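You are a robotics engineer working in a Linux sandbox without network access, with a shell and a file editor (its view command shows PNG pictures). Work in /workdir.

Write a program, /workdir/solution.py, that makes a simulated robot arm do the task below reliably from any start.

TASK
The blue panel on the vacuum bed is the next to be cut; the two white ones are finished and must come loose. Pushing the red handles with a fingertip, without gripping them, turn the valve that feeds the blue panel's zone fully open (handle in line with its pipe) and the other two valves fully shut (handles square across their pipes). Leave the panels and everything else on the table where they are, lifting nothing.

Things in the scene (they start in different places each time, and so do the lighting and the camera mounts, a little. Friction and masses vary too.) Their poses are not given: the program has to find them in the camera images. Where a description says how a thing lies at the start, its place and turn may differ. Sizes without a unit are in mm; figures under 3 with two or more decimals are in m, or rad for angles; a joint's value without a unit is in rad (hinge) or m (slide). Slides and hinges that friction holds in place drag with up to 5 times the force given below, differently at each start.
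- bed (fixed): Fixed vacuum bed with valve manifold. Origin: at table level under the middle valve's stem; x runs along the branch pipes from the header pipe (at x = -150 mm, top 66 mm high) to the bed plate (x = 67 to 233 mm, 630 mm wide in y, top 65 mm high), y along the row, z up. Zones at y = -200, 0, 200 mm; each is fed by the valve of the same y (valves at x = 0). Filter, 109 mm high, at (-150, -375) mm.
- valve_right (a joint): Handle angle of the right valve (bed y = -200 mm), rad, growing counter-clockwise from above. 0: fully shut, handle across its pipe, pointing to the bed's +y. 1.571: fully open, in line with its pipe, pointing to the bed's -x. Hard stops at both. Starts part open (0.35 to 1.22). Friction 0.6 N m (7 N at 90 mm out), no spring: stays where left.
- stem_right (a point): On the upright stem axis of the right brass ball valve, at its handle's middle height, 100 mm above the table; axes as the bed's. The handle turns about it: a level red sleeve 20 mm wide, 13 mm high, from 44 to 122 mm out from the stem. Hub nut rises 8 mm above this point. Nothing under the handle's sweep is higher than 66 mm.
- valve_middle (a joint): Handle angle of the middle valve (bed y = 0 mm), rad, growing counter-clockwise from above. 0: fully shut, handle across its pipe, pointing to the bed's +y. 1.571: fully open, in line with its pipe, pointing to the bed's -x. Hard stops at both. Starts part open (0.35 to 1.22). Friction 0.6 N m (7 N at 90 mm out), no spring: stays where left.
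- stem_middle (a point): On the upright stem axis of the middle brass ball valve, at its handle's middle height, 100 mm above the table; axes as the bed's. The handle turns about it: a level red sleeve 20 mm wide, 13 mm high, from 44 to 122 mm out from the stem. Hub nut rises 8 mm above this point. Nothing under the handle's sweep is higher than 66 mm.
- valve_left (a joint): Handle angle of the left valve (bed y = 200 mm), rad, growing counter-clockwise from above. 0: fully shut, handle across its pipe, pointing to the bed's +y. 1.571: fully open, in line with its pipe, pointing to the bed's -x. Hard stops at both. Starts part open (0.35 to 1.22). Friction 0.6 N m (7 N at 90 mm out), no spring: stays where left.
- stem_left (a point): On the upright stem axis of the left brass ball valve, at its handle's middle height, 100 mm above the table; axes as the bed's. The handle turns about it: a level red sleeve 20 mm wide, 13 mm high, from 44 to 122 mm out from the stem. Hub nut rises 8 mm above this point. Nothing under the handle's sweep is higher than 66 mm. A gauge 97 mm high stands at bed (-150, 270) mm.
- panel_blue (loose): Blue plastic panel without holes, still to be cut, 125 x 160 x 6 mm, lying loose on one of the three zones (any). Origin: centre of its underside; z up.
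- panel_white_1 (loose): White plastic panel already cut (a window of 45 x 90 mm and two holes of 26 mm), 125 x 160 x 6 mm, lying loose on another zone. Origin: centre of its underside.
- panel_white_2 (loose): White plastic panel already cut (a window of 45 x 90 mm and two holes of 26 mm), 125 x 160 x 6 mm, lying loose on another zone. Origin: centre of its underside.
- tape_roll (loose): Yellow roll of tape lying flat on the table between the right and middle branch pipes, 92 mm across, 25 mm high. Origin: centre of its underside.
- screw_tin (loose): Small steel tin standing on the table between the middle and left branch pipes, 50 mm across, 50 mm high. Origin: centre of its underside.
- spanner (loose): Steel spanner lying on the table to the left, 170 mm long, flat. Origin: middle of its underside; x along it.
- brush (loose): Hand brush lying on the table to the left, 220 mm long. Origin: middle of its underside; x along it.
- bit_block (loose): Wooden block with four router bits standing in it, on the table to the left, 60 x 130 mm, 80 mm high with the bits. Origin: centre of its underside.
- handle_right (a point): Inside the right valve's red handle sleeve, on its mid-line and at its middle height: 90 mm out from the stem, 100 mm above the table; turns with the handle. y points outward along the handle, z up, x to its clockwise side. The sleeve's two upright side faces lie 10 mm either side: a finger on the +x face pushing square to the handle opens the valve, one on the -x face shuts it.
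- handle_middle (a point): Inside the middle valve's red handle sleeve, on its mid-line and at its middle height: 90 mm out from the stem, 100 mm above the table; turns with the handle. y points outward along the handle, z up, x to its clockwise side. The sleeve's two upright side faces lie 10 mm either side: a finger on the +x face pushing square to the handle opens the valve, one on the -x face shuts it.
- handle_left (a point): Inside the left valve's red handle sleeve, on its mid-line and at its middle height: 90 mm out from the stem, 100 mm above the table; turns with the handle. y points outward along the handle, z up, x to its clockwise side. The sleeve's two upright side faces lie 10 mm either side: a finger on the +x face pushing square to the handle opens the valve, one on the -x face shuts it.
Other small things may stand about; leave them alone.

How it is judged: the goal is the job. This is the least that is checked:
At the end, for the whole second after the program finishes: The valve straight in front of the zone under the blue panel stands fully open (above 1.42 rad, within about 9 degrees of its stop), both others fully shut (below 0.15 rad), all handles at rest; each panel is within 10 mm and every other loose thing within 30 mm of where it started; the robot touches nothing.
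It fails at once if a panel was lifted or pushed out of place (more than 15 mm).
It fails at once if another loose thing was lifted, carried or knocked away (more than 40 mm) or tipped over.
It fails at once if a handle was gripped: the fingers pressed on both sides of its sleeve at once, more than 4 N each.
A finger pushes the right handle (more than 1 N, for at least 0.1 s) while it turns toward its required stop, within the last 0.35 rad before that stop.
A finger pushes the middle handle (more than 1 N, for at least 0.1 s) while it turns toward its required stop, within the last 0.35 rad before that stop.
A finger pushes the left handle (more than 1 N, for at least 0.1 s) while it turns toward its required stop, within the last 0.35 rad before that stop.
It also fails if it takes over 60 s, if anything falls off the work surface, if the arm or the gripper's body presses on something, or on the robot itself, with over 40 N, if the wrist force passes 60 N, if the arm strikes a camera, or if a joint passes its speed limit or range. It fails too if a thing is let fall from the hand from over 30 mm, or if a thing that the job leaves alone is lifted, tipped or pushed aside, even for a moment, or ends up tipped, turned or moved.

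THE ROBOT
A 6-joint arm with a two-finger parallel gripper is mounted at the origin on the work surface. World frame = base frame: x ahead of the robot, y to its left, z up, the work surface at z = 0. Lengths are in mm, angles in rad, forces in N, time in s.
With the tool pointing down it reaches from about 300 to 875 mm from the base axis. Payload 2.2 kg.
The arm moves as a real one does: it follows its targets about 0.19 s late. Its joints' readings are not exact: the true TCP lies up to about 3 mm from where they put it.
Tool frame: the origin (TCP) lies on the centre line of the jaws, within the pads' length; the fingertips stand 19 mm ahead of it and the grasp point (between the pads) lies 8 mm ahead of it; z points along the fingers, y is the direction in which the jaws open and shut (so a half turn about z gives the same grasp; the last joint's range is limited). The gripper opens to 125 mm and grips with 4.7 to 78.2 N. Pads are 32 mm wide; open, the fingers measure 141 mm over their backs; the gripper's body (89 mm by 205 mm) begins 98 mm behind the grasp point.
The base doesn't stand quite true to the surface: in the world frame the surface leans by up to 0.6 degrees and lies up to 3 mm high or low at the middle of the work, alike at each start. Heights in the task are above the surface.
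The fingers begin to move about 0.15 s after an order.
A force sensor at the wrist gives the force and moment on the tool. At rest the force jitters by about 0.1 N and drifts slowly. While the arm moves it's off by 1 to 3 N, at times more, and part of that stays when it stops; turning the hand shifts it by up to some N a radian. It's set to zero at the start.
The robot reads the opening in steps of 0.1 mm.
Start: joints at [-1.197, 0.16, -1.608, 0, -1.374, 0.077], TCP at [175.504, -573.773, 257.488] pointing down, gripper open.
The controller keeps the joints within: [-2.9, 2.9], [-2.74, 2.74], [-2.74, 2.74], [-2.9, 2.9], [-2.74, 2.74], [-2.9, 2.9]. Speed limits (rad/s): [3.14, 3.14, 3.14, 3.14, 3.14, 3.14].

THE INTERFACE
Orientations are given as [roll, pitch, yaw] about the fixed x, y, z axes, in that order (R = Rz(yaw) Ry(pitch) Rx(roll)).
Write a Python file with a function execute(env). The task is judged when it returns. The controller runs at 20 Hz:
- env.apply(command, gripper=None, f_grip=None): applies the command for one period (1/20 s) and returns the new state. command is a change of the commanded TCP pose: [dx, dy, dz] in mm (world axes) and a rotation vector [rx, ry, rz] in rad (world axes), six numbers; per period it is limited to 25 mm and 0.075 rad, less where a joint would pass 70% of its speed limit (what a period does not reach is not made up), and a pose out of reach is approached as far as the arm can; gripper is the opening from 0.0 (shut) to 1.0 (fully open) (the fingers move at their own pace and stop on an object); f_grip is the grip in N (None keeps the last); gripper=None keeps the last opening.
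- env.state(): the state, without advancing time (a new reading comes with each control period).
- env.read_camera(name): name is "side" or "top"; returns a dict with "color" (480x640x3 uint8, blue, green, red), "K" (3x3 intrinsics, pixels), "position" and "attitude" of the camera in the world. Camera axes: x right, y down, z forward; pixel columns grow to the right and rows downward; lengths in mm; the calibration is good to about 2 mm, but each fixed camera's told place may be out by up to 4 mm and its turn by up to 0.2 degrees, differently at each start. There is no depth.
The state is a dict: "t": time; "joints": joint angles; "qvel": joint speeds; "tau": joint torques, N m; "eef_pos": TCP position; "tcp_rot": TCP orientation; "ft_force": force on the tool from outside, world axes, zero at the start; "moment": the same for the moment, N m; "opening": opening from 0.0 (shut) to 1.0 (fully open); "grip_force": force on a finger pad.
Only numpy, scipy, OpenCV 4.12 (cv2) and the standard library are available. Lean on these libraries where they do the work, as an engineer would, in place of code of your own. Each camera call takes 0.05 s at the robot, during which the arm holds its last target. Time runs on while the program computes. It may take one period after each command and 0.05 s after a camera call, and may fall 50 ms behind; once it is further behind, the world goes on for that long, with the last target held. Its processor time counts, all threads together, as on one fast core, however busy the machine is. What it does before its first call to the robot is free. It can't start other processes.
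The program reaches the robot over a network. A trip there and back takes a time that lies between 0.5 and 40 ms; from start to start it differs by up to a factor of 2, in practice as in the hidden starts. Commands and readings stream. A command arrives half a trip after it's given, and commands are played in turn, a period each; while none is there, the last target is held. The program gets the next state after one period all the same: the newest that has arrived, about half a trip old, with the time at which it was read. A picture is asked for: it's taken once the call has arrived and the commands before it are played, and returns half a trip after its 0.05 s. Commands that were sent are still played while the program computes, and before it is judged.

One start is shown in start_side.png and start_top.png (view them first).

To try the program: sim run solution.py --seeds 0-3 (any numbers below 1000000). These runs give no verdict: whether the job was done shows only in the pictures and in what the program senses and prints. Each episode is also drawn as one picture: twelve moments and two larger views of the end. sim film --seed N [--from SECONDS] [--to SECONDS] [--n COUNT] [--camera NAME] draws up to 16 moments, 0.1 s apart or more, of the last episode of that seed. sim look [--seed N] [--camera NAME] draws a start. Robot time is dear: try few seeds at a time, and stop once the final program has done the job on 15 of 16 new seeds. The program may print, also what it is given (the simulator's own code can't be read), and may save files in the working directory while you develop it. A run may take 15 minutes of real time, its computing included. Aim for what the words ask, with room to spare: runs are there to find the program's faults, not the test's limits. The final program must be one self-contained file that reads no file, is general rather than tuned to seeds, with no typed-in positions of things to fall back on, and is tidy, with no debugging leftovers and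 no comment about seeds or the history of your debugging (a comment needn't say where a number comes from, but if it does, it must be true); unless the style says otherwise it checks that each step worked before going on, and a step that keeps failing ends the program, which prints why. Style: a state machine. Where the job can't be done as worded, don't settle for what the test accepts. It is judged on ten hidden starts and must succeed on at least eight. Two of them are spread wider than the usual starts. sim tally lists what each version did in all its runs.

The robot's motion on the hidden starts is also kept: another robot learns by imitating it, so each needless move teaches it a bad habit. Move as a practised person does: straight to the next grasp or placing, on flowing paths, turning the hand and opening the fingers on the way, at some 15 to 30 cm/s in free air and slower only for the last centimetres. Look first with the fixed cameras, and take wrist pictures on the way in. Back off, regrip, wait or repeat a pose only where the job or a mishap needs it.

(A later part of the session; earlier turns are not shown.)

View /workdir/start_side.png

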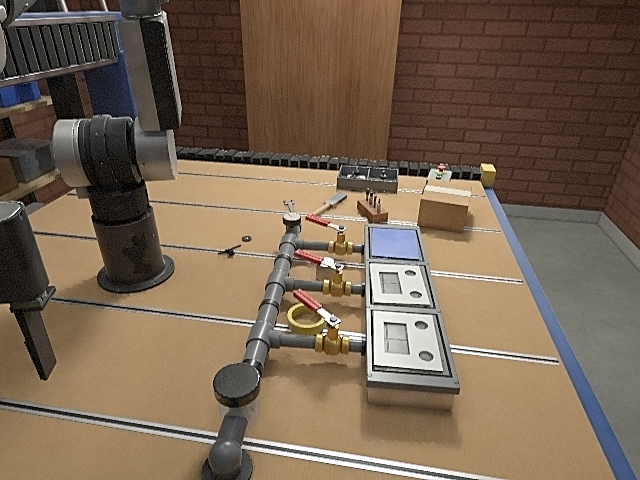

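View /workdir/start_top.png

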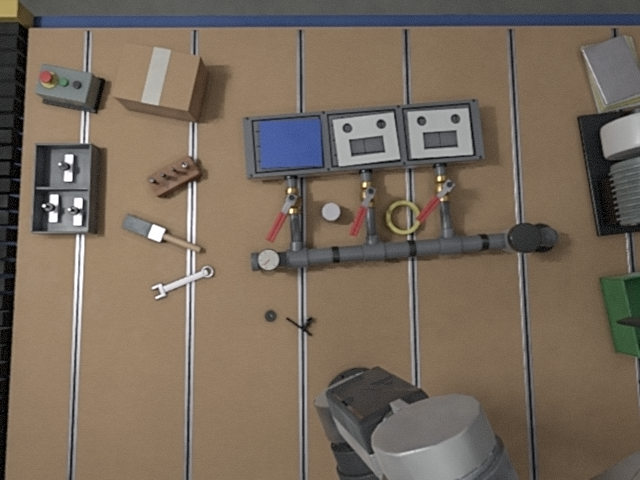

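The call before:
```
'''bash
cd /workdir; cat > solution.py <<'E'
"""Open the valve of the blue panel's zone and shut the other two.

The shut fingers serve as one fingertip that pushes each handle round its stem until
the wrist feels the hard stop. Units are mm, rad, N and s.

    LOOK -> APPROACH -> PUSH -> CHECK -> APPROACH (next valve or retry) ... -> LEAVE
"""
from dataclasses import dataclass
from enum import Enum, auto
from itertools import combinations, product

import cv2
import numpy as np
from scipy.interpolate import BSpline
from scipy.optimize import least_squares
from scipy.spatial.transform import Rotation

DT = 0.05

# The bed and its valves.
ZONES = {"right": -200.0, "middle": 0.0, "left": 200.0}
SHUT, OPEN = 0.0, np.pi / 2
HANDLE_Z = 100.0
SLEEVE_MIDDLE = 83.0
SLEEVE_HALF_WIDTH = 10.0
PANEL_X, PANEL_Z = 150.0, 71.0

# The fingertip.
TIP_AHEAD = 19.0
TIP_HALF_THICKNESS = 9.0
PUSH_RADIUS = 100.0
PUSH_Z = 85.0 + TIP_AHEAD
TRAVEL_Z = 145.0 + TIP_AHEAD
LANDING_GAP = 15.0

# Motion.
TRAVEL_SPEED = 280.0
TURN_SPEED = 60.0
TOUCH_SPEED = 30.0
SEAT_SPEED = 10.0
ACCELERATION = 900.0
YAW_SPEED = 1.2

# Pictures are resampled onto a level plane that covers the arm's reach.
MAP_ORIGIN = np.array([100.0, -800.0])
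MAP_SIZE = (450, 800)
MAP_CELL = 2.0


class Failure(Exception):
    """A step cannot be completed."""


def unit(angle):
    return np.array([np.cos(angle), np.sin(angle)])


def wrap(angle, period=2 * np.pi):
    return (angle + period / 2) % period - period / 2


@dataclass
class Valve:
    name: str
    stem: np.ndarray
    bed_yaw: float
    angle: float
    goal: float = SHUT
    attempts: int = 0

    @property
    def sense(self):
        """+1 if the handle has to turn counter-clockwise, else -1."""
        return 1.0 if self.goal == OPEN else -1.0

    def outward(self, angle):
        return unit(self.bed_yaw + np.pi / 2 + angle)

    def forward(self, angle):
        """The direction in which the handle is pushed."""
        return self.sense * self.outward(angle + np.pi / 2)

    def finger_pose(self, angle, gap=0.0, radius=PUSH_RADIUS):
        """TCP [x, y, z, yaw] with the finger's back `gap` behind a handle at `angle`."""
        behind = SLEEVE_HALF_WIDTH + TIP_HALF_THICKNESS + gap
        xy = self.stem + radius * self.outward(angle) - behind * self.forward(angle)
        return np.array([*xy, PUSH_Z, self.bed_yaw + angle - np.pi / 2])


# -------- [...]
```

```text
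seed 0: ran (25.06 s)
  peaks (forces smoothed over 0.04 s; joint_speed as a share of its limit): {'wrist_N': 39.18, 'joint_speed': 0.5}
  printed:
    [Valve(name='right', stem=array([ 505.00456964, -166.43439973]), bed_yaw=np.float64(-0.1459750170793564), angle=np.float64(1.1098652834367977), goal=0.0, attempts=0), Valve(name='middle', stem=array([534.09599885,  31.43851087]), bed_yaw=np.float64(-0.1459750170793564), angle=np.float64(1.1493067904350904), goal=1.5707963267948966, attempts=0), Valve(name='left', stem=array([563.18742806, 229.31142146]), bed_yaw=np.float64(-0.1459750170793564), angle=np.float64(0.6464935046447253), goal=0.0, attempts=0)]
    [10. 88.]
    [-90.  14.]
    [ 8. 86.]
    data/run_3265_974.pkl
seed 0 drawn, picture: /workdir/pics/film_5_0.png
1 run
0.19 r left cmd  256.9 act  257.1 r 520.2 522.8 z 253.1 253.5 F  -0.1   0.0   0.0 Mz 0.01
0.39 r left cmd  255.8 act  257.0 r 496.3 520.7 z 249.1 255.2 F  -0.4   1.7   1.2 Mz -0.00
0.59 r left cmd  252.9 act  255.7 r 445.0 494.5 z 240.5 252.3 F  -1.5   2.1  -0.9 Mz 0.00
0.79 r left cmd  249.1 act  253.1 r 392.2 445.7 z 231.6 245.3 F  -1.4   0.6  -1.2 Mz -0.00
0.99 r left cmd  244.1 act  249.4 r 339.9 393.1 z 222.5 236.9 F  -1.1   0.3  -0.9 Mz -0.02
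1.19 r left cmd  237.4 act  244.5 r 288.5 340.8 z 213.3 228.1 F  -0.4   0.6  -0.3 Mz 0.00
1.39 r left cmd  227.8 act  237.9 r 238.5 289.3 z 204.0 219.1 F  -2.2   0.5  -0.6 Mz 0.00
1.59 r left cmd  213.4 act  228.5 r 190.9 239.2 z 194.3 209.8 F  -2.7   1.7   0.7 Mz 0.02
1.79 r left cmd  190.5 act  214.3 r 148.2 191.5 z 184.3 200.2 F  -2.2   3.8  -1.0 Mz 0.01
1.99 r left cmd  154.2 act  191.8 r 116.1 148.5 z 173.5 190.2 F  -0.9   2.7   0.1 Mz 0.03
2.19 r left cmd  127.4 act  157.2 r 106.0 116.5 z 165.5 180.4 F  -0.1   4.1  -0.5 Mz 0.02
2.39 r left cmd  125.7 act  131.2 r 105.6 106.3 z 151.0 172.0 F   1.2   3.4  -0.4 Mz 0.01
2.59 r left cmd  125.7 act  127.4 r 105.6 104.4 z 113.9 153.3 F   2.6   3.7   1.1 Mz 0.02
2.79 r left cmd  125.7 act  127.8 r 105.6 107.0 z 104.0 120.1 F   1.6   3.0  -2.2 Mz 0.03
2.84 r left cmd  125.7 act  127.8 r 105.6 107.3 z 104.0 115.0 F   2.4   3.3  -1.3 Mz 0.02
2.89 r left cmd  125.7 act  127.7 r 105.6 107.2 z 104.0 111.8 F   2.8   3.0  -0.8 Mz 0.01
2.94 r left cmd  125.7 act  127.5 r 105.6 106.7 z 104.0 110.3 F   1.4   2.9  -0.7 Mz 0.01
2.99 r left cmd  125.7 act  127.2 r 105.6 105.9 z 104.0 109.7 F   2.4   3.0  -0.3 Mz 0.01
3.04 r left cmd  125.7 act  127.0 r 105.6 105.5 z 104.0 109.5 F   1.9   3.1   0.0 Mz 0.03
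3.09 r left cmd  125.7 act  126.8 r 105.6 105.2 z 104.0 109.3 F   1.5   3.1  -0.1 Mz 0.02
3.14 r left cmd  125.7 act  126.7 r 105.6 105.2 z 104.0 109.1 F   2.0   2.9  -0.3 Mz 0.01
3.19 r left cmd  125.7 act  126.7 r 105.6 105.3 z 104.0 108.9 F   2.3   2.9  -0.3 Mz 0.02
3.24 r left cmd  125.7 act  126.7 r 105.6 105.4 z 104.0 108.7 F   2.1   3.0  -0.1 Mz 0.03
3.37 r left cmd  124.2 act  126.7 r 105.1 105.6 z 104.0 108.4 F   2.4   3.1  -0.1 Mz 0.02
3.42 r left cmd  122.8 act  126.7 r 104.7 105.7 z 104.0 108.3 F   2.3   3.3  -0.1 Mz 0.01
3.47 r left cmd  121.3 act  126.6 r 104.3 105.7 z 104.0 108.2 F   2.4   3.4  -0.1 Mz 0.02
3.52 r left cmd  119.9 act  126.0 r 103.8 105.7 z 104.0 108.0 F   2.0   3.2  -0.3 Mz 0.02
3.57 r left cmd  118.4 act  125.1 r 103.5 105.8 z 104.0 107.6 F   2.9   2.9  -0.1 Mz 0.03
3.62 r left cmd  116.9 act  124.0 r 103.1 106.0 z 104.0 107.1 F   2.7   3.3  -0.8 Mz 0.02
3.67 r left cmd  115.5 act  122.8 r 102.7 106.1 z 104.0 106.8 F   2.6   3.5  -0.7 Mz 0.01
3.72 r left cmd  114.0 act  121.4 r 102.4 105.6 z 104.0 106.8 F   2.7   3.4  -0.5 Mz 0.01
3.77 r left cmd  112.5 act  119.9 r 102.1 104.7 z 104.0 107.1 F   2.6   2.8   0.0 Mz 0.02
3.82 r left cmd  111.0 act  118.3 r 101.8 103.9 z 104.0 107.4 F   2.1   2.2  -0.1 Mz 0.01
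3.87 r left cmd  109.5 act  116.7 r 101.8 103.3 z 104.0 107.6 F   2.3   2.7  -0.3 Mz 0.02
3.92 r left cmd  108.0 act  115.2 r 101.8 102.9 z 104.0 107.7 F   2.3   2.8  -0.9 Mz 0.03
3.97 r left cmd  106.5 act  113.7 r 101.8 102.5 z 104.0 107.7 F   2.7   3.0  -0.4 Mz 0.01
4.02 r left cmd  105.0 act  112.2 r 101.8 102.3 z 104.0 107.8 F   2.0   3.5  -0.0 Mz 0.02
4.07 r left cmd  103.5 act  112.2 r 101.8 102.4 z 104.0 107.8 F   7.6   2.2   0.7 Mz 0.06
4.12 r left cmd  102.0 act  112.1 r 101.8 102.5 z 104.0 107.8 F  12.1   1.4   0.7 Mz 0.11
4.17 r left cmd   99.0 act  111.2 r 101.8 102.5 z 104.0 107.8 F  12.6   1.9   1.5 Mz 0.12
4.22 r left cmd   96.0 act  109.7 r 101.8 102.5 z 104.0 107.8 F  11.7   1.7   2.1 Mz 0.12
4.27 r left cmd   93.0 act  108.0 r 101.8 102.5 z 104.0 107.7 F  12.2   1.7   2.4 Mz 0.13
4.32 r left cmd   90.0 act  105.8 r 101.8 102.5 z 104.0 107.7 F  11.4   2.5   2.2 Mz 0.11
4.37 r left cmd   87.0 act  103.3 r 101.8 102.5 z 104.0 107.7 F  11.8   3.2   1.9 Mz 0.11
4.42 r left cmd   84.0 act  100.7 r 101.8 102.5 z 104.0 107.7 F  11.7   3.3   2.8 Mz 0.12
4.47 r left cmd   81.0 act   97.9 r 101.8 102.4 z 104.0 107.7 F  10.5   2.8   2.2 Mz 0.11
4.52 r left cmd   78.0 act   95.0 r 101.8 102.4 z 104.0 107.6 F  10.9   1.9   2.6 Mz 0.12
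4.57 r left cmd   75.0 act   92.0 r 101.8 102.4 z 104.0 107.6 F  10.3   1.6   2.8 Mz 0.12
4.62 r left cmd   72.0 act   89.1 r 101.8 102.4 z 104.0 107.6 F  11.2   1.3   3.7 Mz 0.12
4.67 r left cmd   69.0 act   86.2 r 101.8 102.4 z 104.0 107.6 F  11.5   0.6   3.4 Mz 0.12
4.72 r left cmd   66.0 act   83.2 r 101.8 102.4 z 104.0 107.5 F  11.4   1.1   4.5 Mz 0.10
4.77 r left cmd   63.0 act   80.2 r 101.8 102.4 z 104.0 107.5 F  12.3   0.8   4.9 Mz 0.12
4.82 r left cmd   60.0 act   77.3 r 101.8 102.4 z 104.0 107.5 F  10.5   0.8   4.4 Mz 0.11
4.87 r left cmd   57.0 act   74.3 r 101.8 102.4 z 104.0 107.5 F  10.4   0.3   5.3 Mz 0.09
4.92 r left cmd   54.0 act   71.3 r 101.8 102.4 z 104.0 107.5 F   9.8   0.7   5.7 Mz 0.11
4.97 r left cmd   51.0 act   68.4 r 101.8 102.4 z 104.0 107.4 F   9.9   0.7   6.2 Mz 0.12
5.02 r left cmd   48.0 act   65.5 r 101.8 102.4 z 104.0 107.4 F   9.8  -0.0   5.6 Mz 0.11
5.07 r left cmd   45.0 act   62.5 r 101.8 102.4 z 104.0 107.4 F  10.0   0.1   4.7 Mz 0.12
5.12 r left cmd   42.0 act   59.6 r 101.8 102.3 z 104.0 107.4 F  10.7   1.5   5.8 Mz 0.11
5.17 r left cmd   39.0 act   56.6 r 101.8 102.3 z 104.0 107.3 F  11.1  -0.3   5.4 Mz 0.10
5.22 r left cmd   36.0 act   53.7 r 101.8 102.3 z 104.0 107.3 F   9.0  -0.3   7.1 Mz 0.11
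5.27 r left cmd   33.0 act   50.7 r 101.8 102.3 z 104.0 107.3 F   9.2  -0.3   7.2 Mz 0.12
5.32 r left cmd   30.0 act   47.7 r 101.8 102.3 z 104.0 107.3 F   8.9   1.0   6.1 Mz 0.12
5.37 r left cmd   27.0 act   44.8 r 101.8 102.3 z 104.0 107.2 F   9.5   1.6   7.9 Mz 0.11
5.42 r left cmd   24.0 act   41.8 r 101.8 102.3 z 104.0 107.2 F   9.3   2.5   6.6 Mz 0.12
5.47 r left cmd   21.0 act   38.8 r 101.8 102.3 z 104.0 107.2 F   9.7   1.9   8.2 Mz 0.11
5.52 r left cmd   18.0 act   35.8 r 101.8 102.2 z 104.0 107.2 F   9.9   1.1   9.5 Mz 0.12
5.57 r left cmd   15.0 act   32.8 r 101.8 102.2 z 104.0 107.1 F   9.4   1.2   9.1 Mz 0.11
5.62 r left cmd   12.0 act   29.7 r 101.8 102.2 z 104.0 107.1 F   9.0   2.6   8.7 Mz 0.11
5.67 r left cmd   11.5 act   26.7 r 101.8 102.2 z 104.0 107.1 F   7.3   1.9   9.4 Mz 0.11
5.72 r left cmd   11.0 act   23.6 r 101.8 102.2 z 104.0 107.1 F   7.7   0.6   9.5 Mz 0.11
5.77 r left cmd   10.5 act   20.8 r 101.8 102.1 z 104.0 107.0 F   6.8   1.3   8.8 Mz 0.13
5.82 r left cmd   10.0 act   18.8 r 101.8 102.1 z 104.0 107.0 F   7.4   1.3   9.1 Mz 0.12
5.87 r left cmd    9.5 act   17.5 r 101.8 102.1 z 104.0 107.0 F   7.2   1.0   9.0 Mz 0.12
5.92 r left cmd    9.0 act   16.5 r 101.8 102.1 z 104.0 107.0 F   6.9   1.1   9.1 Mz 0.11
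5.97 r left cmd    8.5 act   15.8 r 101.8 102.1 z 104.0 107.0 F   6.9   1.3   9.5 Mz 0.12
6.02 r left cmd    8.0 act   15.2 r 101.8 102.1 z 104.0 107.0 F   7.5   1.8   8.7 Mz 0.13
6.07 r left cmd    7.5 act   14.6 r 101.8 102.1 z 104.0 107.0 F   7.4   2.0   8.8 Mz 0.11
6.12 r left cmd    7.0 act   14.1 r 101.8 102.1 z 104.0 107.0 F   7.6   1.7   8.3 Mz 0.10
6.17 r left cmd    6.5 act   13.5 r 101.8 102.1 z 104.0 107.0 F   7.7   1.4   8.7 Mz 0.11
6.22 r left cmd    6.0 act   13.0 r 101.8 102.1 z 104.0 107.0 F   7.4   0.6   8.7 Mz 0.12
6.27 r left cmd    5.5 act   12.5 r 101.8 102.1 z 104.0 107.0 F   7.8   1.0   8.3 Mz 0.11
6.32 r left cmd    5.0 act   12.0 r 101.8 102.1 z 104.0 107.0 F   7.7   1.1   8.7 Mz 0.10
6.37 r left cmd    4.5 act   11.5 r 101.8 102.1 z 104.0 107.0 F   7.4   1.3   8.4 Mz 0.11
6.42 r left cmd    4.0 act   11.0 r 101.8 102.1 z 104.0 107.0 F   7.8   1.6   8.1 Mz 0.12
6.47 r left cmd    3.5 act   10.4 r 101.8 102.1 z 104.0 107.0 F   7.7   1.2   8.5 Mz 0.12
6.52 r left cmd    3.0 act    9.9 r 101.8 102.1 z 104.0 107.0 F   7.8   1.0   8.2 Mz 0.12
6.57 r left cmd    2.5 act    9.4 r 101.8 102.1 z 104.0 107.0 F   7.7   0.9   8.2 Mz 0.11
6.62 r left cmd    2.0 act    8.9 r 101.8 102.1 z 104.0 107.0 F   7.3   1.7   8.5 Mz 0.11
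6.67 r left cmd    1.5 act    8.4 r 101.8 102.1 z 104.0 107.0 F   6.6   1.5   8.4 Mz 0.11
6.72 r left cmd    1.0 act    7.9 r 101.8 102.1 z 104.0 107.0 F   6.8   1.3   8.7 Mz 0.11
6.77 r left cmd    0.5 act    7.4 r 101.8 102.1 z 104.0 107.0 F   7.2   1.3   8.1 Mz 0.12
6.82 r left cmd   -0.0 act    6.9 r 101.8 102.1 z 104.0 106.9 F   7.0   1.3   8.2 Mz 0.12
6.87 r left cmd   -0.5 act    6.3 r 101.8 102.1 z 104.0 106.9 F   7.1   1.7   8.9 Mz 0.11
6.92 r left cmd   -1.0 act    5.8 r 101.8 102.1 z 104.0 106.9 F   7.6   1.5   8.9 Mz 0.11
6.97 r left cmd   -1.5 act    5.3 r 101.8 102.1 z 104.0 106.9 F   7.2   1.3   8.5 Mz 0.11
7.02 r left cmd   -2.0 act    4.8 r 101.8 102.1 z 104.0 106.9 F   7.1   1.4   8.5 Mz 0.12
7.07 r left cmd   -2.5 act    4.3 r 101.8 102.1 z 104.0 106.9 F   7.2   1.3   8.6 Mz 0.11
7.12 r left cmd   -3.0 act    3.8 r 101.8 102.1 z 104.0 106.9 F   7.2   1.8   8.8 Mz 0.11
7.17 r left cmd   -3.5 act    3.3 r 101.8 102.1 z 104.0 106.9 F   6.9   2.1   9.2 Mz 0.12
7.22 r left cmd   -4.0 act    2.8 r 101.8 102.1 z 104.0 106.9 F   7.0   1.9   8.3 Mz 0.11
7.27 r left cmd   -4.5 act    2.3 r 101.8 102.1 z 104.0 106.9 F   7.1   1.8   8.2 Mz 0.12
7.32 r left cmd   -5.0 act    1.8 r 101.8 102.1 z 104.0 106.9 F   6.5   1.5   8.4 Mz 0.12
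7.37 r left cmd   -5.5 act    1.2 r 101.8 102.0 z 104.0 106.9 F   6.6   1.6   8.5 Mz 0.12
7.42 r left cmd   -6.0 act    0.7 r 101.8 102.0 z 104.0 106.9 F   7.2   1.5   8.5 Mz 0.11
7.47 r left cmd   -6.5 act    0.2 r 101.8 102.0 z 104.0 106.9 F   6.8   1.6   8.3 Mz 0.12
7.52 r left cmd   -7.0 act   -0.3 r 101.8 102.0 z 104.0 106.9 F   6.0   1.7   8.5 Mz 0.12
7.57 r left cmd   -7.5 act   -0.2 r 101.8 102.1 z 104.0 106.9 F   7.7   1.8   9.6 Mz 0.13
7.62 r left cmd   -8.0 act   -0.2 r 101.8 102.1 z 104.0 106.9 F   8.7   1.7  10.2 Mz 0.14
7.67 r left cmd   -8.5 act   -0.2 r 101.8 102.2 z 104.0 106.8 F   9.7   1.8  10.8 Mz 0.14
7.72 r left cmd   -9.0 act   -0.2 r 101.8 102.2 z 104.0 106.8 F  10.3   2.0  12.0 Mz 0.16
7.77 r left cmd   -9.5 act   -0.2 r 101.8 102.3 z 104.0 106.8 F  11.4   1.9  12.9 Mz 0.18
7.82 r left cmd  -10.0 act   -0.1 r 101.8 102.3 z 104.0 106.8 F  12.1   2.1  13.6 Mz 0.17
7.87 r left cmd  -10.5 act   -0.1 r 101.8 102.4 z 104.0 106.7 F  12.9   1.8  14.9 Mz 0.19
7.92 r left cmd  -11.0 act   -0.1 r 101.8 102.4 z 104.0 106.7 F  14.0   2.6  15.8 Mz 0.20
7.97 r left cmd  -11.5 act   -0.1 r 101.8 102.5 z 104.0 106.7 F  14.8   1.8  16.3 Mz 0.19
8.02 r left cmd  -12.0 act   -0.1 r 101.8 102.6 z 104.0 106.7 F  15.7   1.5  17.0 Mz 0.21
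8.07 r left cmd  -12.5 act   -0.0 r 101.8 102.6 z 104.0 106.7 F  16.6   2.3  18.0 Mz 0.22
8.12 r left cmd  -13.0 act   -0.0 r 101.8 102.6 z 104.0 106.7 F  17.5   2.2  18.9 Mz 0.23
8.17 r left cmd  -13.5 act   -0.0 r 101.8 102.7 z 104.0 106.6 F  18.5   2.0  19.6 Mz 0.24
8.22 r left cmd  -14.0 act    0.0 r 101.8 102.7 z 104.0 106.6 F  19.3   2.1  20.5 Mz 0.23
8.27 r left cmd  -14.5 act    0.0 r 101.8 102.8 z 104.0 106.6 F  19.9   2.2  21.2 Mz 0.27
8.32 r left cmd  -15.0 act    0.0 r 101.8 102.9 z 104.0 106.6 F  20.9   2.0  22.2 Mz 0.28
8.37 r left cmd  -15.5 act    0.1 r 101.8 102.9 z 104.0 106.6 F  21.7   1.6  22.7 Mz 0.27
8.42 r left cmd  -16.0 act    0.1 r 101.8 103.0 z 104.0 106.6 F  22.6   2.1  23.7 Mz 0.28
8.47 r left cmd  -16.0 act    0.1 r 101.8 103.0 z 104.0 106.5 F  23.6   2.1  24.4 Mz 0.30
8.52 r left cmd  -16.0 act    0.1 r 101.8 103.1 z 104.0 106.5 F  24.2   2.6  25.0 Mz 0.28
8.57 r left cmd  -16.0 act    0.1 r 101.8 103.1 z 104.0 106.5 F  24.4   2.5  25.6 Mz 0.30
8.62 r left cmd  -16.0 act    0.1 r 101.8 103.1 z 104.0 106.5 F  25.0   2.0  26.0 Mz 0.31
8.67 r left cmd  -16.0 act    0.1 r 101.8 103.1 z 104.0 106.5 F  25.2   2.2  26.2 Mz 0.31
8.72 r left cmd  -16.0 act    0.1 r 101.8 103.2 z 104.0 106.5 F  25.3   2.4  26.6 Mz 0.30
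8.77 r left cmd  -16.0 act    0.1 r 101.8 103.2 z 104.0 106.5 F  25.2   2.5  26.3 Mz 0.30
8.82 r left cmd  -16.0 act    0.2 r 101.8 103.2 z 104.0 106.5 F  25.6   2.5  26.2 Mz 0.30
9.02 r left cmd  -14.9 act    0.1 r 102.0 103.2 z 104.1 106.5 F  25.5   2.5  26.5 Mz 0.31
9.07 r left cmd  -11.9 act    0.2 r 102.6 103.2 z 105.3 106.5 F  25.5   2.4  26.3 Mz 0.30
9.12 r left cmd   -9.1 act    0.2 r 103.3 103.2 z 109.1 106.5 F  25.5   2.3  26.2 Mz 0.30
9.17 r left cmd   -7.1 act    0.2 r 103.8 103.2 z 115.7 106.6 F  23.7   2.1  22.3 Mz 0.29
9.22 r left cmd   -6.2 act    0.3 r 104.1 103.2 z 124.8 107.0 F  19.0  -0.2  12.1 Mz 0.24
9.27 r left cmd   -6.1 act    0.5 r 104.1 103.3 z 136.1 107.7 F  10.8  -1.7  -4.9 Mz 0.15
9.32 r left cmd   -6.1 act    0.5 r 104.1 103.5 z 146.4 110.0 F   4.9  -1.8 -10.8 Mz 0.08
9.37 r left cmd   -6.1 act   -0.1 r 104.1 103.8 z 154.6 117.1 F   3.8  -1.2  -6.6 Mz 0.07
9.42 r left cmd   -6.1 act   -1.4 r 104.1 103.9 z 160.5 126.1 F   1.2  -1.3  -0.8 Mz -0.02
9.62 r left cmd   -1.5 act   -7.4 r 116.5 103.7 z 170.1 159.9 F  -4.2  -0.8   1.4 Mz 0.00
9.82 r left cmd    8.3 act   -2.2 r 156.4 118.3 z 173.5 172.3 F  -3.1  -1.5  -0.6 Mz -0.01
10.02 r left cmd   13.8 act    6.9 r 194.3 155.1 z 174.0 176.9 F  -0.0   1.6  -2.0 Mz -0.00
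10.22 m left cmd   10.1 act  -70.2 r 64.5 44.9 z 173.4 177.8 F   2.2   1.4   0.0 Mz 0.01
10.42 m left cmd   50.7 act    9.7 r 96.8 63.0 z 169.5 177.2 F   0.1   2.0   0.9 Mz 0.00
10.62 m left cmd   56.8 act   48.8 r 105.6 93.1 z 158.6 173.5 F  -1.7   1.8  -0.4 Mz 0.00
10.82 m left cmd   56.8 act   57.7 r 105.6 103.6 z 121.9 161.8 F  -4.1   1.9   1.1 Mz 0.00
11.02 m left cmd   56.8 act   57.1 r 105.6 105.1 z 104.0 128.6 F  -3.1   1.7  -0.5 Mz 0.01
11.07 m left cmd   56.8 act   56.6 r 105.6 105.3 z 104.0 121.4 F  -2.5   2.0  -2.1 Mz 0.01
11.12 m left cmd   56.8 act   56.1 r 105.6 105.4 z 104.0 116.1 F  -4.3   2.6  -1.7 Mz 0.01
11.17 m left cmd   56.8 act   55.9 r 105.6 105.6 z 104.0 112.6 F  -3.5   3.9  -1.7 Mz 0.02
11.22 m left cmd   56.8 act   56.1 r 105.6 105.5 z 104.0 110.9 F  -3.2   3.6  -1.7 Mz 0.02
11.27 m left cmd   56.8 act   56.4 r 105.6 105.2 z 104.0 110.1 F  -3.3   2.9  -0.2 Mz 0.01
11.32 m left cmd   56.8 act   56.7 r 105.6 105.0 z 104.0 109.8 F  -3.5   2.7  -0.2 Mz 0.02
11.37 m left cmd   56.8 act   56.8 r 105.6 105.0 z 104.0 109.6 F  -3.3   2.8  -0.2 Mz 0.03
11.42 m left cmd   56.8 act   56.7 r 105.6 105.0 z 104.0 109.3 F  -3.5   2.5  -0.5 Mz 0.03
< truncated lines 169-213 >
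...z -0.05
13.80 m left cmd   -0.9 act    3.7 r 101.8 101.8 z 104.0 108.2 F   5.5   6.9  -1.2 Mz -0.06
13.85 m left cmd   -1.4 act    3.1 r 101.8 101.8 z 104.0 108.2 F   6.1   7.0  -1.4 Mz -0.06
13.90 m left cmd   -1.9 act    2.6 r 101.8 101.8 z 104.0 108.2 F   5.9   7.2  -1.4 Mz -0.06
13.95 m left cmd   -2.4 act    2.1 r 101.8 101.9 z 104.0 108.2 F   5.9   7.6  -1.3 Mz -0.05
14.00 m left cmd   -2.9 act    1.6 r 101.8 101.9 z 104.0 108.2 F   6.5   7.0  -1.0 Mz -0.05
14.05 m left cmd   -3.4 act    1.1 r 101.8 101.8 z 104.0 108.2 F   6.5   7.1  -1.6 Mz -0.07
14.10 m left cmd   -3.9 act    0.6 r 101.8 101.9 z 104.0 108.2 F   6.3   7.1  -0.8 Mz -0.07
14.15 m left cmd   -4.4 act    0.1 r 101.8 101.9 z 104.0 108.2 F   6.8   7.0  -1.6 Mz -0.06
14.20 m left cmd   -4.9 act   -0.4 r 101.8 101.9 z 104.0 108.2 F   6.2   6.8  -1.4 Mz -0.05
14.25 m left cmd   -5.4 act   -0.6 r 101.8 101.9 z 104.0 108.2 F   7.3   6.9  -1.4 Mz -0.08
14.30 m left cmd   -5.9 act   -0.6 r 101.8 101.9 z 104.0 108.2 F   8.7   6.7  -1.8 Mz -0.08
14.35 m left cmd   -6.4 act   -0.6 r 101.8 102.0 z 104.0 108.2 F   9.6   6.6  -2.2 Mz -0.10
14.40 m left cmd   -6.9 act   -0.6 r 101.8 102.0 z 104.0 108.3 F  10.4   6.3  -2.6 Mz -0.10
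14.45 m left cmd   -7.4 act   -0.6 r 101.8 102.1 z 104.0 108.3 F  11.9   6.6  -2.9 Mz -0.11
14.50 m left cmd   -7.9 act   -0.6 r 101.8 102.1 z 104.0 108.3 F  13.4   6.4  -2.7 Mz -0.13
14.55 m left cmd   -8.4 act   -0.6 r 101.8 102.1 z 104.0 108.3 F  14.2   6.4  -3.2 Mz -0.13
14.60 m left cmd   -8.9 act   -0.6 r 101.8 102.2 z 104.0 108.4 F  15.5   6.4  -3.4 Mz -0.15
14.65 m left cmd   -9.4 act   -0.6 r 101.8 102.2 z 104.0 108.4 F  16.3   6.4  -3.8 Mz -0.15
14.70 m left cmd   -9.9 act   -0.6 r 101.8 102.3 z 104.0 108.4 F  17.6   6.4  -4.1 Mz -0.17
14.75 m left cmd  -10.4 act   -0.6 r 101.8 102.3 z 104.0 108.4 F  18.5   6.8  -3.8 Mz -0.17
14.80 m left cmd  -10.9 act   -0.6 r 101.8 102.4 z 104.0 108.4 F  19.8   6.9  -3.7 Mz -0.20
14.85 m left cmd  -11.4 act   -0.6 r 101.8 102.4 z 104.0 108.4 F  20.8   7.1  -4.1 Mz -0.21
14.90 m left cmd  -11.9 act   -0.6 r 101.8 102.5 z 104.0 108.4 F  21.7   7.3  -4.0 Mz -0.20
14.95 m left cmd  -12.4 act   -0.6 r 101.8 102.5 z 104.0 108.5 F  23.0   7.4  -4.1 Mz -0.22
15.00 m left cmd  -12.4 act   -0.6 r 101.8 102.5 z 104.0 108.5 F  24.1   7.7  -4.1 Mz -0.23
15.05 m left cmd  -12.4 act   -0.6 r 101.8 102.6 z 104.0 108.5 F  25.1   7.8  -3.7 Mz -0.24
15.10 m left cmd  -12.4 act   -0.6 r 101.8 102.6 z 104.0 108.5 F  26.4   7.9  -3.6 Mz -0.25
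15.15 m left cmd  -12.4 act   -0.6 r 101.8 102.6 z 104.0 108.5 F  26.6   8.4  -4.0 Mz -0.25
15.20 m left cmd  -12.4 act   -0.6 r 101.8 102.6 z 104.0 108.5 F  26.6   8.1  -4.0 Mz -0.26
15.25 m left cmd  -12.4 act   -0.6 r 101.8 102.6 z 104.0 108.5 F  27.1   8.0  -3.8 Mz -0.24
15.30 m left cmd  -12.4 act   -0.6 r 101.8 102.6 z 104.0 108.5 F  26.9   8.0  -4.2 Mz -0.26
15.35 m left cmd  -12.4 act   -0.6 r 101.8 102.7 z 104.0 108.5 F  26.8   8.0  -3.9 Mz -0.25
15.55 m left cmd  -11.3 act   -0.5 r 102.0 102.7 z 104.1 108.5 F  26.8   8.0  -4.2 Mz -0.24
15.60 m left cmd   -8.4 act   -0.6 r 102.6 102.7 z 105.3 108.5 F  26.7   8.0  -3.9 Mz -0.26
15.65 m left cmd   -5.5 act   -0.5 r 103.3 102.7 z 108.8 108.5 F  26.9   7.9  -4.1 Mz -0.26
15.70 m left cmd   -3.5 act   -0.5 r 103.8 102.7 z 115.2 108.5 F  25.4   7.4  -4.2 Mz -0.23
15.75 m left cmd   -2.6 act   -0.4 r 104.1 102.8 z 123.9 108.7 F  20.6   3.9  -8.4 Mz -0.19
15.80 m left cmd   -2.5 act   -0.4 r 104.1 102.9 z 134.9 109.4 F  17.7  -0.9 -19.5 Mz -0.12
15.85 m left cmd   -2.5 act   -0.5 r 104.1 104.1 z 145.3 112.5 F  14.0   0.4 -17.0 Mz -0.10
15.90 m left cmd   -2.5 act   -0.8 r 104.1 105.6 z 153.5 118.8 F  10.7   2.9 -13.3 Mz -0.08
16.05 m left cmd   -1.6 act   -5.4 r 104.2 104.3 z 165.6 146.3 F  -2.4   4.7   0.5 Mz 0.04
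16.25 m left cmd   25.2 act   -1.8 r 110.8 104.2 z 171.4 166.9 F  -5.1   4.9   0.2 Mz 0.05
16.45 m left cmd   65.7 act   25.1 r 139.2 110.8 z 173.7 174.5 F  -7.0   5.6   0.2 Mz 0.03
16.65 l left cmd  184.3 act  225.4 r 104.7 142.8 z 174.0 177.0 F  -0.8   5.0   0.5 Mz 0.03
16.85 l left cmd  126.4 act  187.9 r 91.0 106.9 z 172.7 177.1 F   1.1   3.0   0.6 Mz 0.01
17.05 l left cmd   85.5 act  131.1 r 101.8 90.9 z 168.5 175.4 F   1.6   0.9   0.9 Mz -0.00
17.25 l left cmd   79.3 act   92.2 r 105.6 99.6 z 157.7 170.3 F   0.9   2.1   0.7 Mz 0.01
17.45 l left cmd   79.3 act   82.0 r 105.6 104.3 z 121.3 158.5 F   1.8   1.6  -0.3 Mz -0.00
17.65 l left cmd   79.3 act   81.7 r 105.6 105.0 z 104.0 125.9 F   0.2   1.8  -2.2 Mz -0.01
17.70 l left cmd   79.3 act   82.3 r 105.6 105.2 z 104.0 118.9 F   2.4   1.8  -1.6 Mz 0.01
17.75 l left cmd   79.3 act   82.3 r 105.6 105.3 z 104.0 114.0 F   1.4   1.1  -1.6 Mz -0.00
17.80 l left cmd   79.3 act   81.9 r 105.6 105.3 z 104.0 111.2 F   0.9   0.7  -0.5 Mz 0.00
17.85 l left cmd   79.3 act   81.3 r 105.6 105.3 z 104.0 109.9 F   0.5   1.2  -1.0 Mz 0.00
17.90 l left cmd   79.3 act   80.5 r 105.6 105.1 z 104.0 109.6 F   0.4   1.2  -0.5 Mz 0.01
17.95 l left cmd   79.3 act   80.0 r 105.6 105.1 z 104.0 109.5 F   0.5   1.3   0.2 Mz 0.01
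18.00 l left cmd   79.3 act   79.8 r 105.6 105.1 z 104.0 109.4 F   0.8   1.1   0.1 Mz 0.01
18.05 l left cmd   79.3 act   79.8 r 105.6 105.1 z 104.0 109.2 F   0.9   0.8   0.2 Mz 0.02
18.10 l left cmd   79.3 act   79.8 r 105.6 105.2 z 104.0 109.0 F   1.0   0.8  -0.0 Mz -0.00
18.15 l left cmd   79.3 act   79.9 r 105.6 105.2 z 104.0 108.8 F   0.9   0.8  -0.1 Mz 0.01
18.28 l left cmd   77.9 act   80.1 r 105.1 105.3 z 104.0 108.4 F   0.8   0.7  -0.3 Mz 0.00
18.33 l left cmd   76.5 act   80.2 r 104.7 105.3 z 104.0 108.3 F   1.0   0.5   0.0 Mz 0.00
18.38 l left cmd   75.0 act   80.1 r 104.3 105.3 z 104.0 108.1 F   0.5   0.7   0.7 Mz -0.00
18.43 l left cmd   73.6 act   80.3 r 103.8 105.4 z 104.0 107.4 F   1.7   1.1   0.3 Mz 0.01
18.48 l left cmd   72.1 act   79.9 r 103.5 105.3 z 104.0 106.7 F   1.7   0.6  -0.9 Mz 0.00
18.53 l left cmd   70.6 act   78.4 r 103.1 104.9 z 104.0 106.6 F   1.6   1.0   0.3 Mz -0.00
18.58 l left cmd   69.1 act   76.3 r 102.7 104.6 z 104.0 107.0 F   1.1   1.4   0.2 Mz 0.01
18.63 l left cmd   67.6 act   74.3 r 102.4 104.3 z 104.0 107.4 F   0.7   1.5  -0.6 Mz 0.01
18.68 l left cmd   66.1 act   72.9 r 102.1 104.1 z 104.0 107.6 F   1.2   1.4  -0.2 Mz 0.00
18.73 l left cmd   64.6 act   71.5 r 101.8 103.7 z 104.0 107.6 F   1.2   1.2   0.1 Mz 0.02
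18.78 l left cmd   63.1 act   70.1 r 101.8 103.2 z 104.0 107.6 F   1.0   1.0   0.3 Mz -0.00
18.83 l left cmd   61.6 act   68.6 r 101.8 102.7 z 104.0 107.7 F   0.8   1.7  -0.1 Mz 0.01
18.88 l left cmd   60.1 act   67.2 r 101.8 102.3 z 104.0 107.7 F   0.6   0.9  -0.0 Mz 0.00
18.93 l left cmd   58.6 act   65.7 r 101.8 101.9 z 104.0 107.8 F   0.5   0.9  -0.7 Mz 0.02
18.98 l left cmd   57.1 act   65.2 r 101.8 101.9 z 104.0 107.7 F   3.0   1.2   1.3 Mz 0.07
19.03 l left cmd   55.6 act   65.3 r 101.8 102.0 z 104.0 107.6 F   7.0   1.8   4.1 Mz 0.09
19.08 l left cmd   52.6 act   65.3 r 101.8 102.1 z 104.0 107.5 F  10.5   2.1   6.2 Mz 0.11
19.13 l left cmd   49.6 act   64.2 r 101.8 102.1 z 104.0 107.6 F  10.6   1.9   6.4 Mz 0.10
19.18 l left cmd   46.6 act   62.4 r 101.8 102.1 z 104.0 107.6 F  10.7   2.6   6.9 Mz 0.12
19.23 l left cmd   43.6 act   60.2 r 101.8 102.2 z 104.0 107.6 F  10.6   3.2   6.4 Mz 0.10
19.28 l left cmd   40.6 act   57.6 r 101.8 102.2 z 104.0 107.5 F  10.4   2.8   5.6 Mz 0.11
19.33 l left cmd   37.6 act   54.8 r 101.8 102.2 z 104.0 107.5 F  10.2   1.8   4.8 Mz 0.12
19.38 l left cmd   34.6 act   51.9 r 101.8 102.2 z 104.0 107.5 F   9.5   1.9   5.5 Mz 0.11
19.43 l left cmd   31.6 act   48.9 r 101.8 102.2 z 104.0 107.5 F   9.3   2.7   6.1 Mz 0.11
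19.48 l left cmd   28.6 act   45.9 r 101.8 102.2 z 104.0 107.5 F   9.7   2.0   6.1 Mz 0.11
19.53 l left cmd   25.6 act   42.8 r 101.8 102.2 z 104.0 107.4 F   9.4   1.9   6.2 Mz 0.11
19.58 l left cmd   22.6 act   39.8 r 101.8 102.2 z 104.0 107.4 F   7.9   2.0   5.8 Mz 0.11
19.63 l left cmd   19.6 act   36.8 r 101.8 102.2 z 104.0 107.4 F   8.8   3.1   6.2 Mz 0.12
19.68 l left cmd   16.6 act   33.7 r 101.8 102.2 z 104.0 107.4 F   8.6   2.7   5.1 Mz 0.11
19.73 l left cmd   13.6 act   30.7 r 101.8 102.3 z 104.0 107.4 F   8.9   2.1   6.3 Mz 0.11
19.78 l left cmd   10.6 act   27.6 r 101.8 102.3 z 104.0 107.3 F   7.9   1.6   5.6 Mz 0.12
19.83 l left cmd   10.1 act   24.6 r 101.8 102.3 z 104.0 107.3 F   8.8   1.2   4.8 Mz 0.13
19.88 l left cmd    9.6 act   21.5 r 101.8 102.3 z 104.0 107.3 F   8.7   1.1   5.2 Mz 0.11
19.93 l left cmd    9.1 act   18.7 r 101.8 102.3 z 104.0 107.3 F   7.1   1.4   6.0 Mz 0.09
19.98 l left cmd    8.6 act   16.7 r 101.8 102.3 z 104.0 107.3 F   6.7   1.0   6.0 Mz 0.10
20.03 l left cmd    8.1 act   15.4 r 101.8 102.3 z 104.0 107.2 F   7.0   1.3   5.8 Mz 0.10
20.08 l left cmd    7.6 act   14.5 r 101.8 102.3 z 104.0 107.2 F   6.9   1.5   5.1 Mz 0.11
20.13 l left cmd    7.1 act   13.8 r 101.8 102.4 z 104.0 107.2 F   6.6   0.9   5.8 Mz 0.11
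20.18 l left cmd    6.6 act   13.2 r 101.8 102.4 z 104.0 107.2 F   6.9   1.1   5.8 Mz 0.10
20.23 l left cmd    6.1 act   12.7 r 101.8 102.4 z 104.0 107.2 F   7.3   1.0   5.3 Mz 0.13
20.28 l left cmd    5.6 act   12.1 r 101.8 102.4 z 104.0 107.2 F   7.0   0.8   5.8 Mz 0.10
20.33 l left cmd    5.1 act   11.6 r 101.8 102.4 z 104.0 107.2 F   6.7   1.0   5.5 Mz 0.11
20.38 l left cmd    4.6 act   11.1 r 101.8 102.4 z 104.0 107.2 F   6.6   1.0   5.5 Mz 0.11
20.43 l left cmd    4.1 act   10.6 r 101.8 102.4 z 104.0 107.2 F   6.7   1.2   5.6 Mz 0.10
20.48 l left cmd    3.6 act   10.1 r 101.8 102.4 z 104.0 107.2 F   6.9   1.1   5.5 Mz 0.11
20.53 l left cmd    3.1 act    9.6 r 101.8 102.4 z 104.0 107.2 F   6.6   1.0   5.5 Mz 0.12
20.58 l left cmd    2.6 act    9.1 r 101.8 102.4 z 104.0 107.2 F   6.3   1.2   5.5 Mz 0.11
20.63 l left cmd    2.1 act    8.6 r 101.8 102.4 z 104.0 107.2 F   6.5   0.8   5.0 Mz 0.11
20.68 l left cmd    1.6 act    8.0 r 101.8 102.4 z 104.0 107.2 F   6.2   1.0   4.9 Mz 0.11
20.73 l left cmd    1.1 act    7.5 r 101.8 102.5 z 104.0 107.2 F   7.0   1.4   4.9 Mz 0.11
20.78 l left cmd    0.6 act    7.0 r 101.8 102.5 z 104.0 107.2 F   7.2   0.8   5.6 Mz 0.10
20.83 l left cmd    0.1 act    6.5 r 101.8 102.5 z 104.0 107.2 F   6.8   1.0   5.9 Mz 0.11
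20.88 l left cmd   -0.4 act    6.0 r 101.8 102.5 z 104.0 107.2 F   6.5   0.9   5.3 Mz 0.11
20.93 l left cmd   -0.9 act    5.5 r 101.8 102.5 z 104.0 107.2 F   6.8   0.8   4.8 Mz 0.10
20.98 l left cmd   -1.4 act    5.0 r 101.8 102.5 z 104.0 107.2 F   6.5   0.6   5.3 Mz 0.11
21.03 l left cmd   -1.9 act    4.5 r 101.8 102.5 z 104.0 107.2 F   6.7   1.2   5.2 Mz 0.10
21.08 l left cmd   -2.4 act    4.0 r 101.8 102.5 z 104.0 107.2 F   6.2   0.7   5.3 Mz 0.11
21.13 l left cmd   -2.9 act    3.5 r 101.8 102.5 z 104.0 107.2 F   6.4   1.6   5.4 Mz 0.12
21.18 l left cmd   -3.4 act    3.0 r 101.8 102.5 z 104.0 107.2 F   6.4   1.2   5.5 Mz 0.11
21.23 l left cmd   -3.9 act    2.5 r 101.8 102.5 z 104.0 107.2 F   5.6   1.1   5.4 Mz 0.11
21.28 l left cmd   -4.4 act    2.0 r 101.8 102.5 z 104.0 107.2 F   6.4   1.9   5.4 Mz 0.11
21.33 l left cmd   -4.9 act    1.5 r 101.8 102.5 z 104.0 107.2 F   6.0   1.4   5.3 Mz 0.11
21.38 l left cmd   -5.4 act    1.0 r 101.8 102.5 z 104.0 107.2 F   6.6   1.4   5.1 Mz 0.10
21.43 l left cmd   -5.9 act    0.5 r 101.8 102.5 z 104.0 107.1 F   6.3   1.4   5.1 Mz 0.11
21.48 l left cmd   -6.4 act   -0.0 r 101.8 102.5 z 104.0 107.1 F   6.5   1.1   5.1 Mz 0.12
21.53 l left cmd   -6.9 act   -0.5 r 101.8 102.5 z 104.0 107.1 F   6.8   1.5   5.2 Mz 0.12
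21.58 l left cmd   -7.4 act   -1.0 r 101.8 102.5 z 104.0 107.1 F   6.5   1.4   4.8 Mz 0.10
21.63 l left cmd   -7.9 act   -1.5 r 101.8 102.6 z 104.0 107.1 F   5.7   1.3   5.1 Mz 0.11
21.68 l left cmd   -8.4 act   -1.5 r 101.8 102.6 z 104.0 107.1 F   7.5   1.6   5.8 Mz 0.11
21.73 l left cmd   -8.9 act   -1.4 r 101.8 102.6 z 104.0 107.1 F   8.4   1.3   6.5 Mz 0.13
21.78 l left cmd   -9.4 act   -1.4 r 101.8 102.7 z 104.0 107.1 F   9.1   1.7   7.4 Mz 0.14
21.83 l left cmd   -9.9 act   -1.4 r 101.8 102.7 z 104.0 107.1 F   9.8   1.4   8.1 Mz 0.15
21.88 l left cmd  -10.4 act   -1.4 r 101.8 102.8 z 104.0 107.1 F  11.1   0.9   9.0 Mz 0.16
21.93 l left cmd  -10.9 act   -1.4 r 101.8 102.8 z 104.0 107.1 F  12.0   1.0  10.0 Mz 0.16
21.98 l left cmd  -11.4 act   -1.4 r 101.8 102.9 z 104.0 107.1 F  13.3   0.9   9.9 Mz 0.19
22.03 l left cmd  -11.9 act   -1.4 r 101.8 103.0 z 104.0 107.0 F  14.1   1.1  10.7 Mz 0.19
22.08 l left cmd  -12.4 act   -1.3 r 101.8 103.0 z 104.0 107.0 F  14.6   0.7  11.3 Mz 0.20
22.13 l left cmd  -12.9 act   -1.3 r 101.8 103.1 z 104.0 107.0 F  15.7   0.8  11.6 Mz 0.20
22.18 l left cmd  -13.4 act   -1.3 r 101.8 103.1 z 104.0 107.0 F  16.5   0.9  11.8 Mz 0.22
22.23 l left cmd  -13.9 act   -1.3 r 101.8 103.2 z 104.0 107.0 F  17.8   0.7  13.1 Mz 0.21
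22.28 l left cmd  -14.4 act   -1.2 r 101.8 103.2 z 104.0 107.0 F  18.4   0.9  13.3 Mz 0.22
22.33 l left cmd  -14.9 act   -1.2 r 101.8 103.3 z 104.0 107.0 F  18.9   1.2  14.0 Mz 0.22
22.38 l left cmd  -15.4 act   -1.2 r 101.8 103.3 z 104.0 107.0 F  20.1   1.2  14.4 Mz 0.23
22.43 l left cmd  -15.9 act   -1.2 r 101.8 103.4 z 104.0 107.0 F  20.9   1.3  15.2 Mz 0.24
22.48 l left cmd  -16.4 act   -1.2 r 101.8 103.4 z 104.0 106.9 F  22.1   0.7  15.9 Mz 0.26
22.53 l left cmd  -16.9 act   -1.2 r 101.8 103.5 z 104.0 106.9 F  22.7   1.0  16.2 Mz 0.26
22.58 l left cmd  -17.4 act   -1.2 r 101.8 103.5 z 104.0 106.9 F  23.8   0.9  16.9 Mz 0.27
22.63 l left cmd  -17.4 act   -1.1 r 101.8 103.6 z 104.0 106.9 F  24.8   0.5  17.2 Mz 0.28
22.68 l left cmd  -17.4 act   -1.1 r 101.8 103.6 z 104.0 106.9 F  25.4   0.7  17.9 Mz 0.26
22.73 l left cmd  -17.4 act   -1.1 r 101.8 103.7 z 104.0 106.9 F  26.2   1.0  18.6 Mz 0.28
22.78 l left cmd  -17.4 act   -1.1 r 101.8 103.7 z 104.0 106.9 F  26.2   0.8  18.3 Mz 0.29
22.83 l left cmd  -17.4 act   -1.1 r 101.8 103.7 z 104.0 106.9 F  26.3   1.3  18.8 Mz 0.27
22.88 l left cmd  -17.4 act   -1.1 r 101.8 103.7 z 104.0 106.9 F  26.6   1.2  18.8 Mz 0.29
22.93 l left cmd  -17.4 act   -1.1 r 101.8 103.7 z 104.0 106.9 F  26.8   1.3  18.9 Mz 0.29
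22.98 l left cmd  -17.4 act   -1.1 r 101.8 103.8 z 104.0 106.9 F  26.7   1.0  18.8 Mz 0.29
23.18 l left cmd  -16.3 act   -1.1 r 102.0 103.8 z 104.1 106.9 F  26.8   0.8  18.9 Mz 0.28
23.23 l left cmd  -13.4 act   -1.1 r 102.6 103.8 z 105.3 106.9 F  26.7   0.8  19.0 Mz 0.28
23.28 l left cmd  -10.5 act   -1.1 r 103.3 103.8 z 108.9 106.9 F  26.8   0.7  18.8 Mz 0.28
23.33 l left cmd   -8.5 act   -1.1 r 103.8 103.8 z 115.2 107.0 F  26.2   1.4  17.2 Mz 0.29
23.38 l left cmd   -7.6 act   -1.0 r 104.1 103.8 z 124.0 107.2 F  22.2   1.7   9.9 Mz 0.25
23.43 l left cmd   -7.5 act   -0.8 r 104.1 103.8 z 135.1 107.8 F  14.7   2.3  -2.7 Mz 0.21
23.48 l left cmd   -7.5 act   -0.6 r 104.1 103.4 z 146.9 109.1 F   8.2   3.5 -11.7 Mz 0.13
23.53 l left cmd   -7.5 act   -0.8 r 104.1 102.0 z 156.7 114.6 F   5.2   1.9 -10.8 Mz 0.11
23.58 l left cmd   -7.5 act   -1.4 r 104.1 100.8 z 164.2 123.4 F   2.6  -0.6  -5.9 Mz 0.06
23.68 l left cmd   -7.5 act   -9.1 r 104.1 101.7 z 172.9 147.3 F  -1.2  -2.0   1.4 Mz 0.01
```

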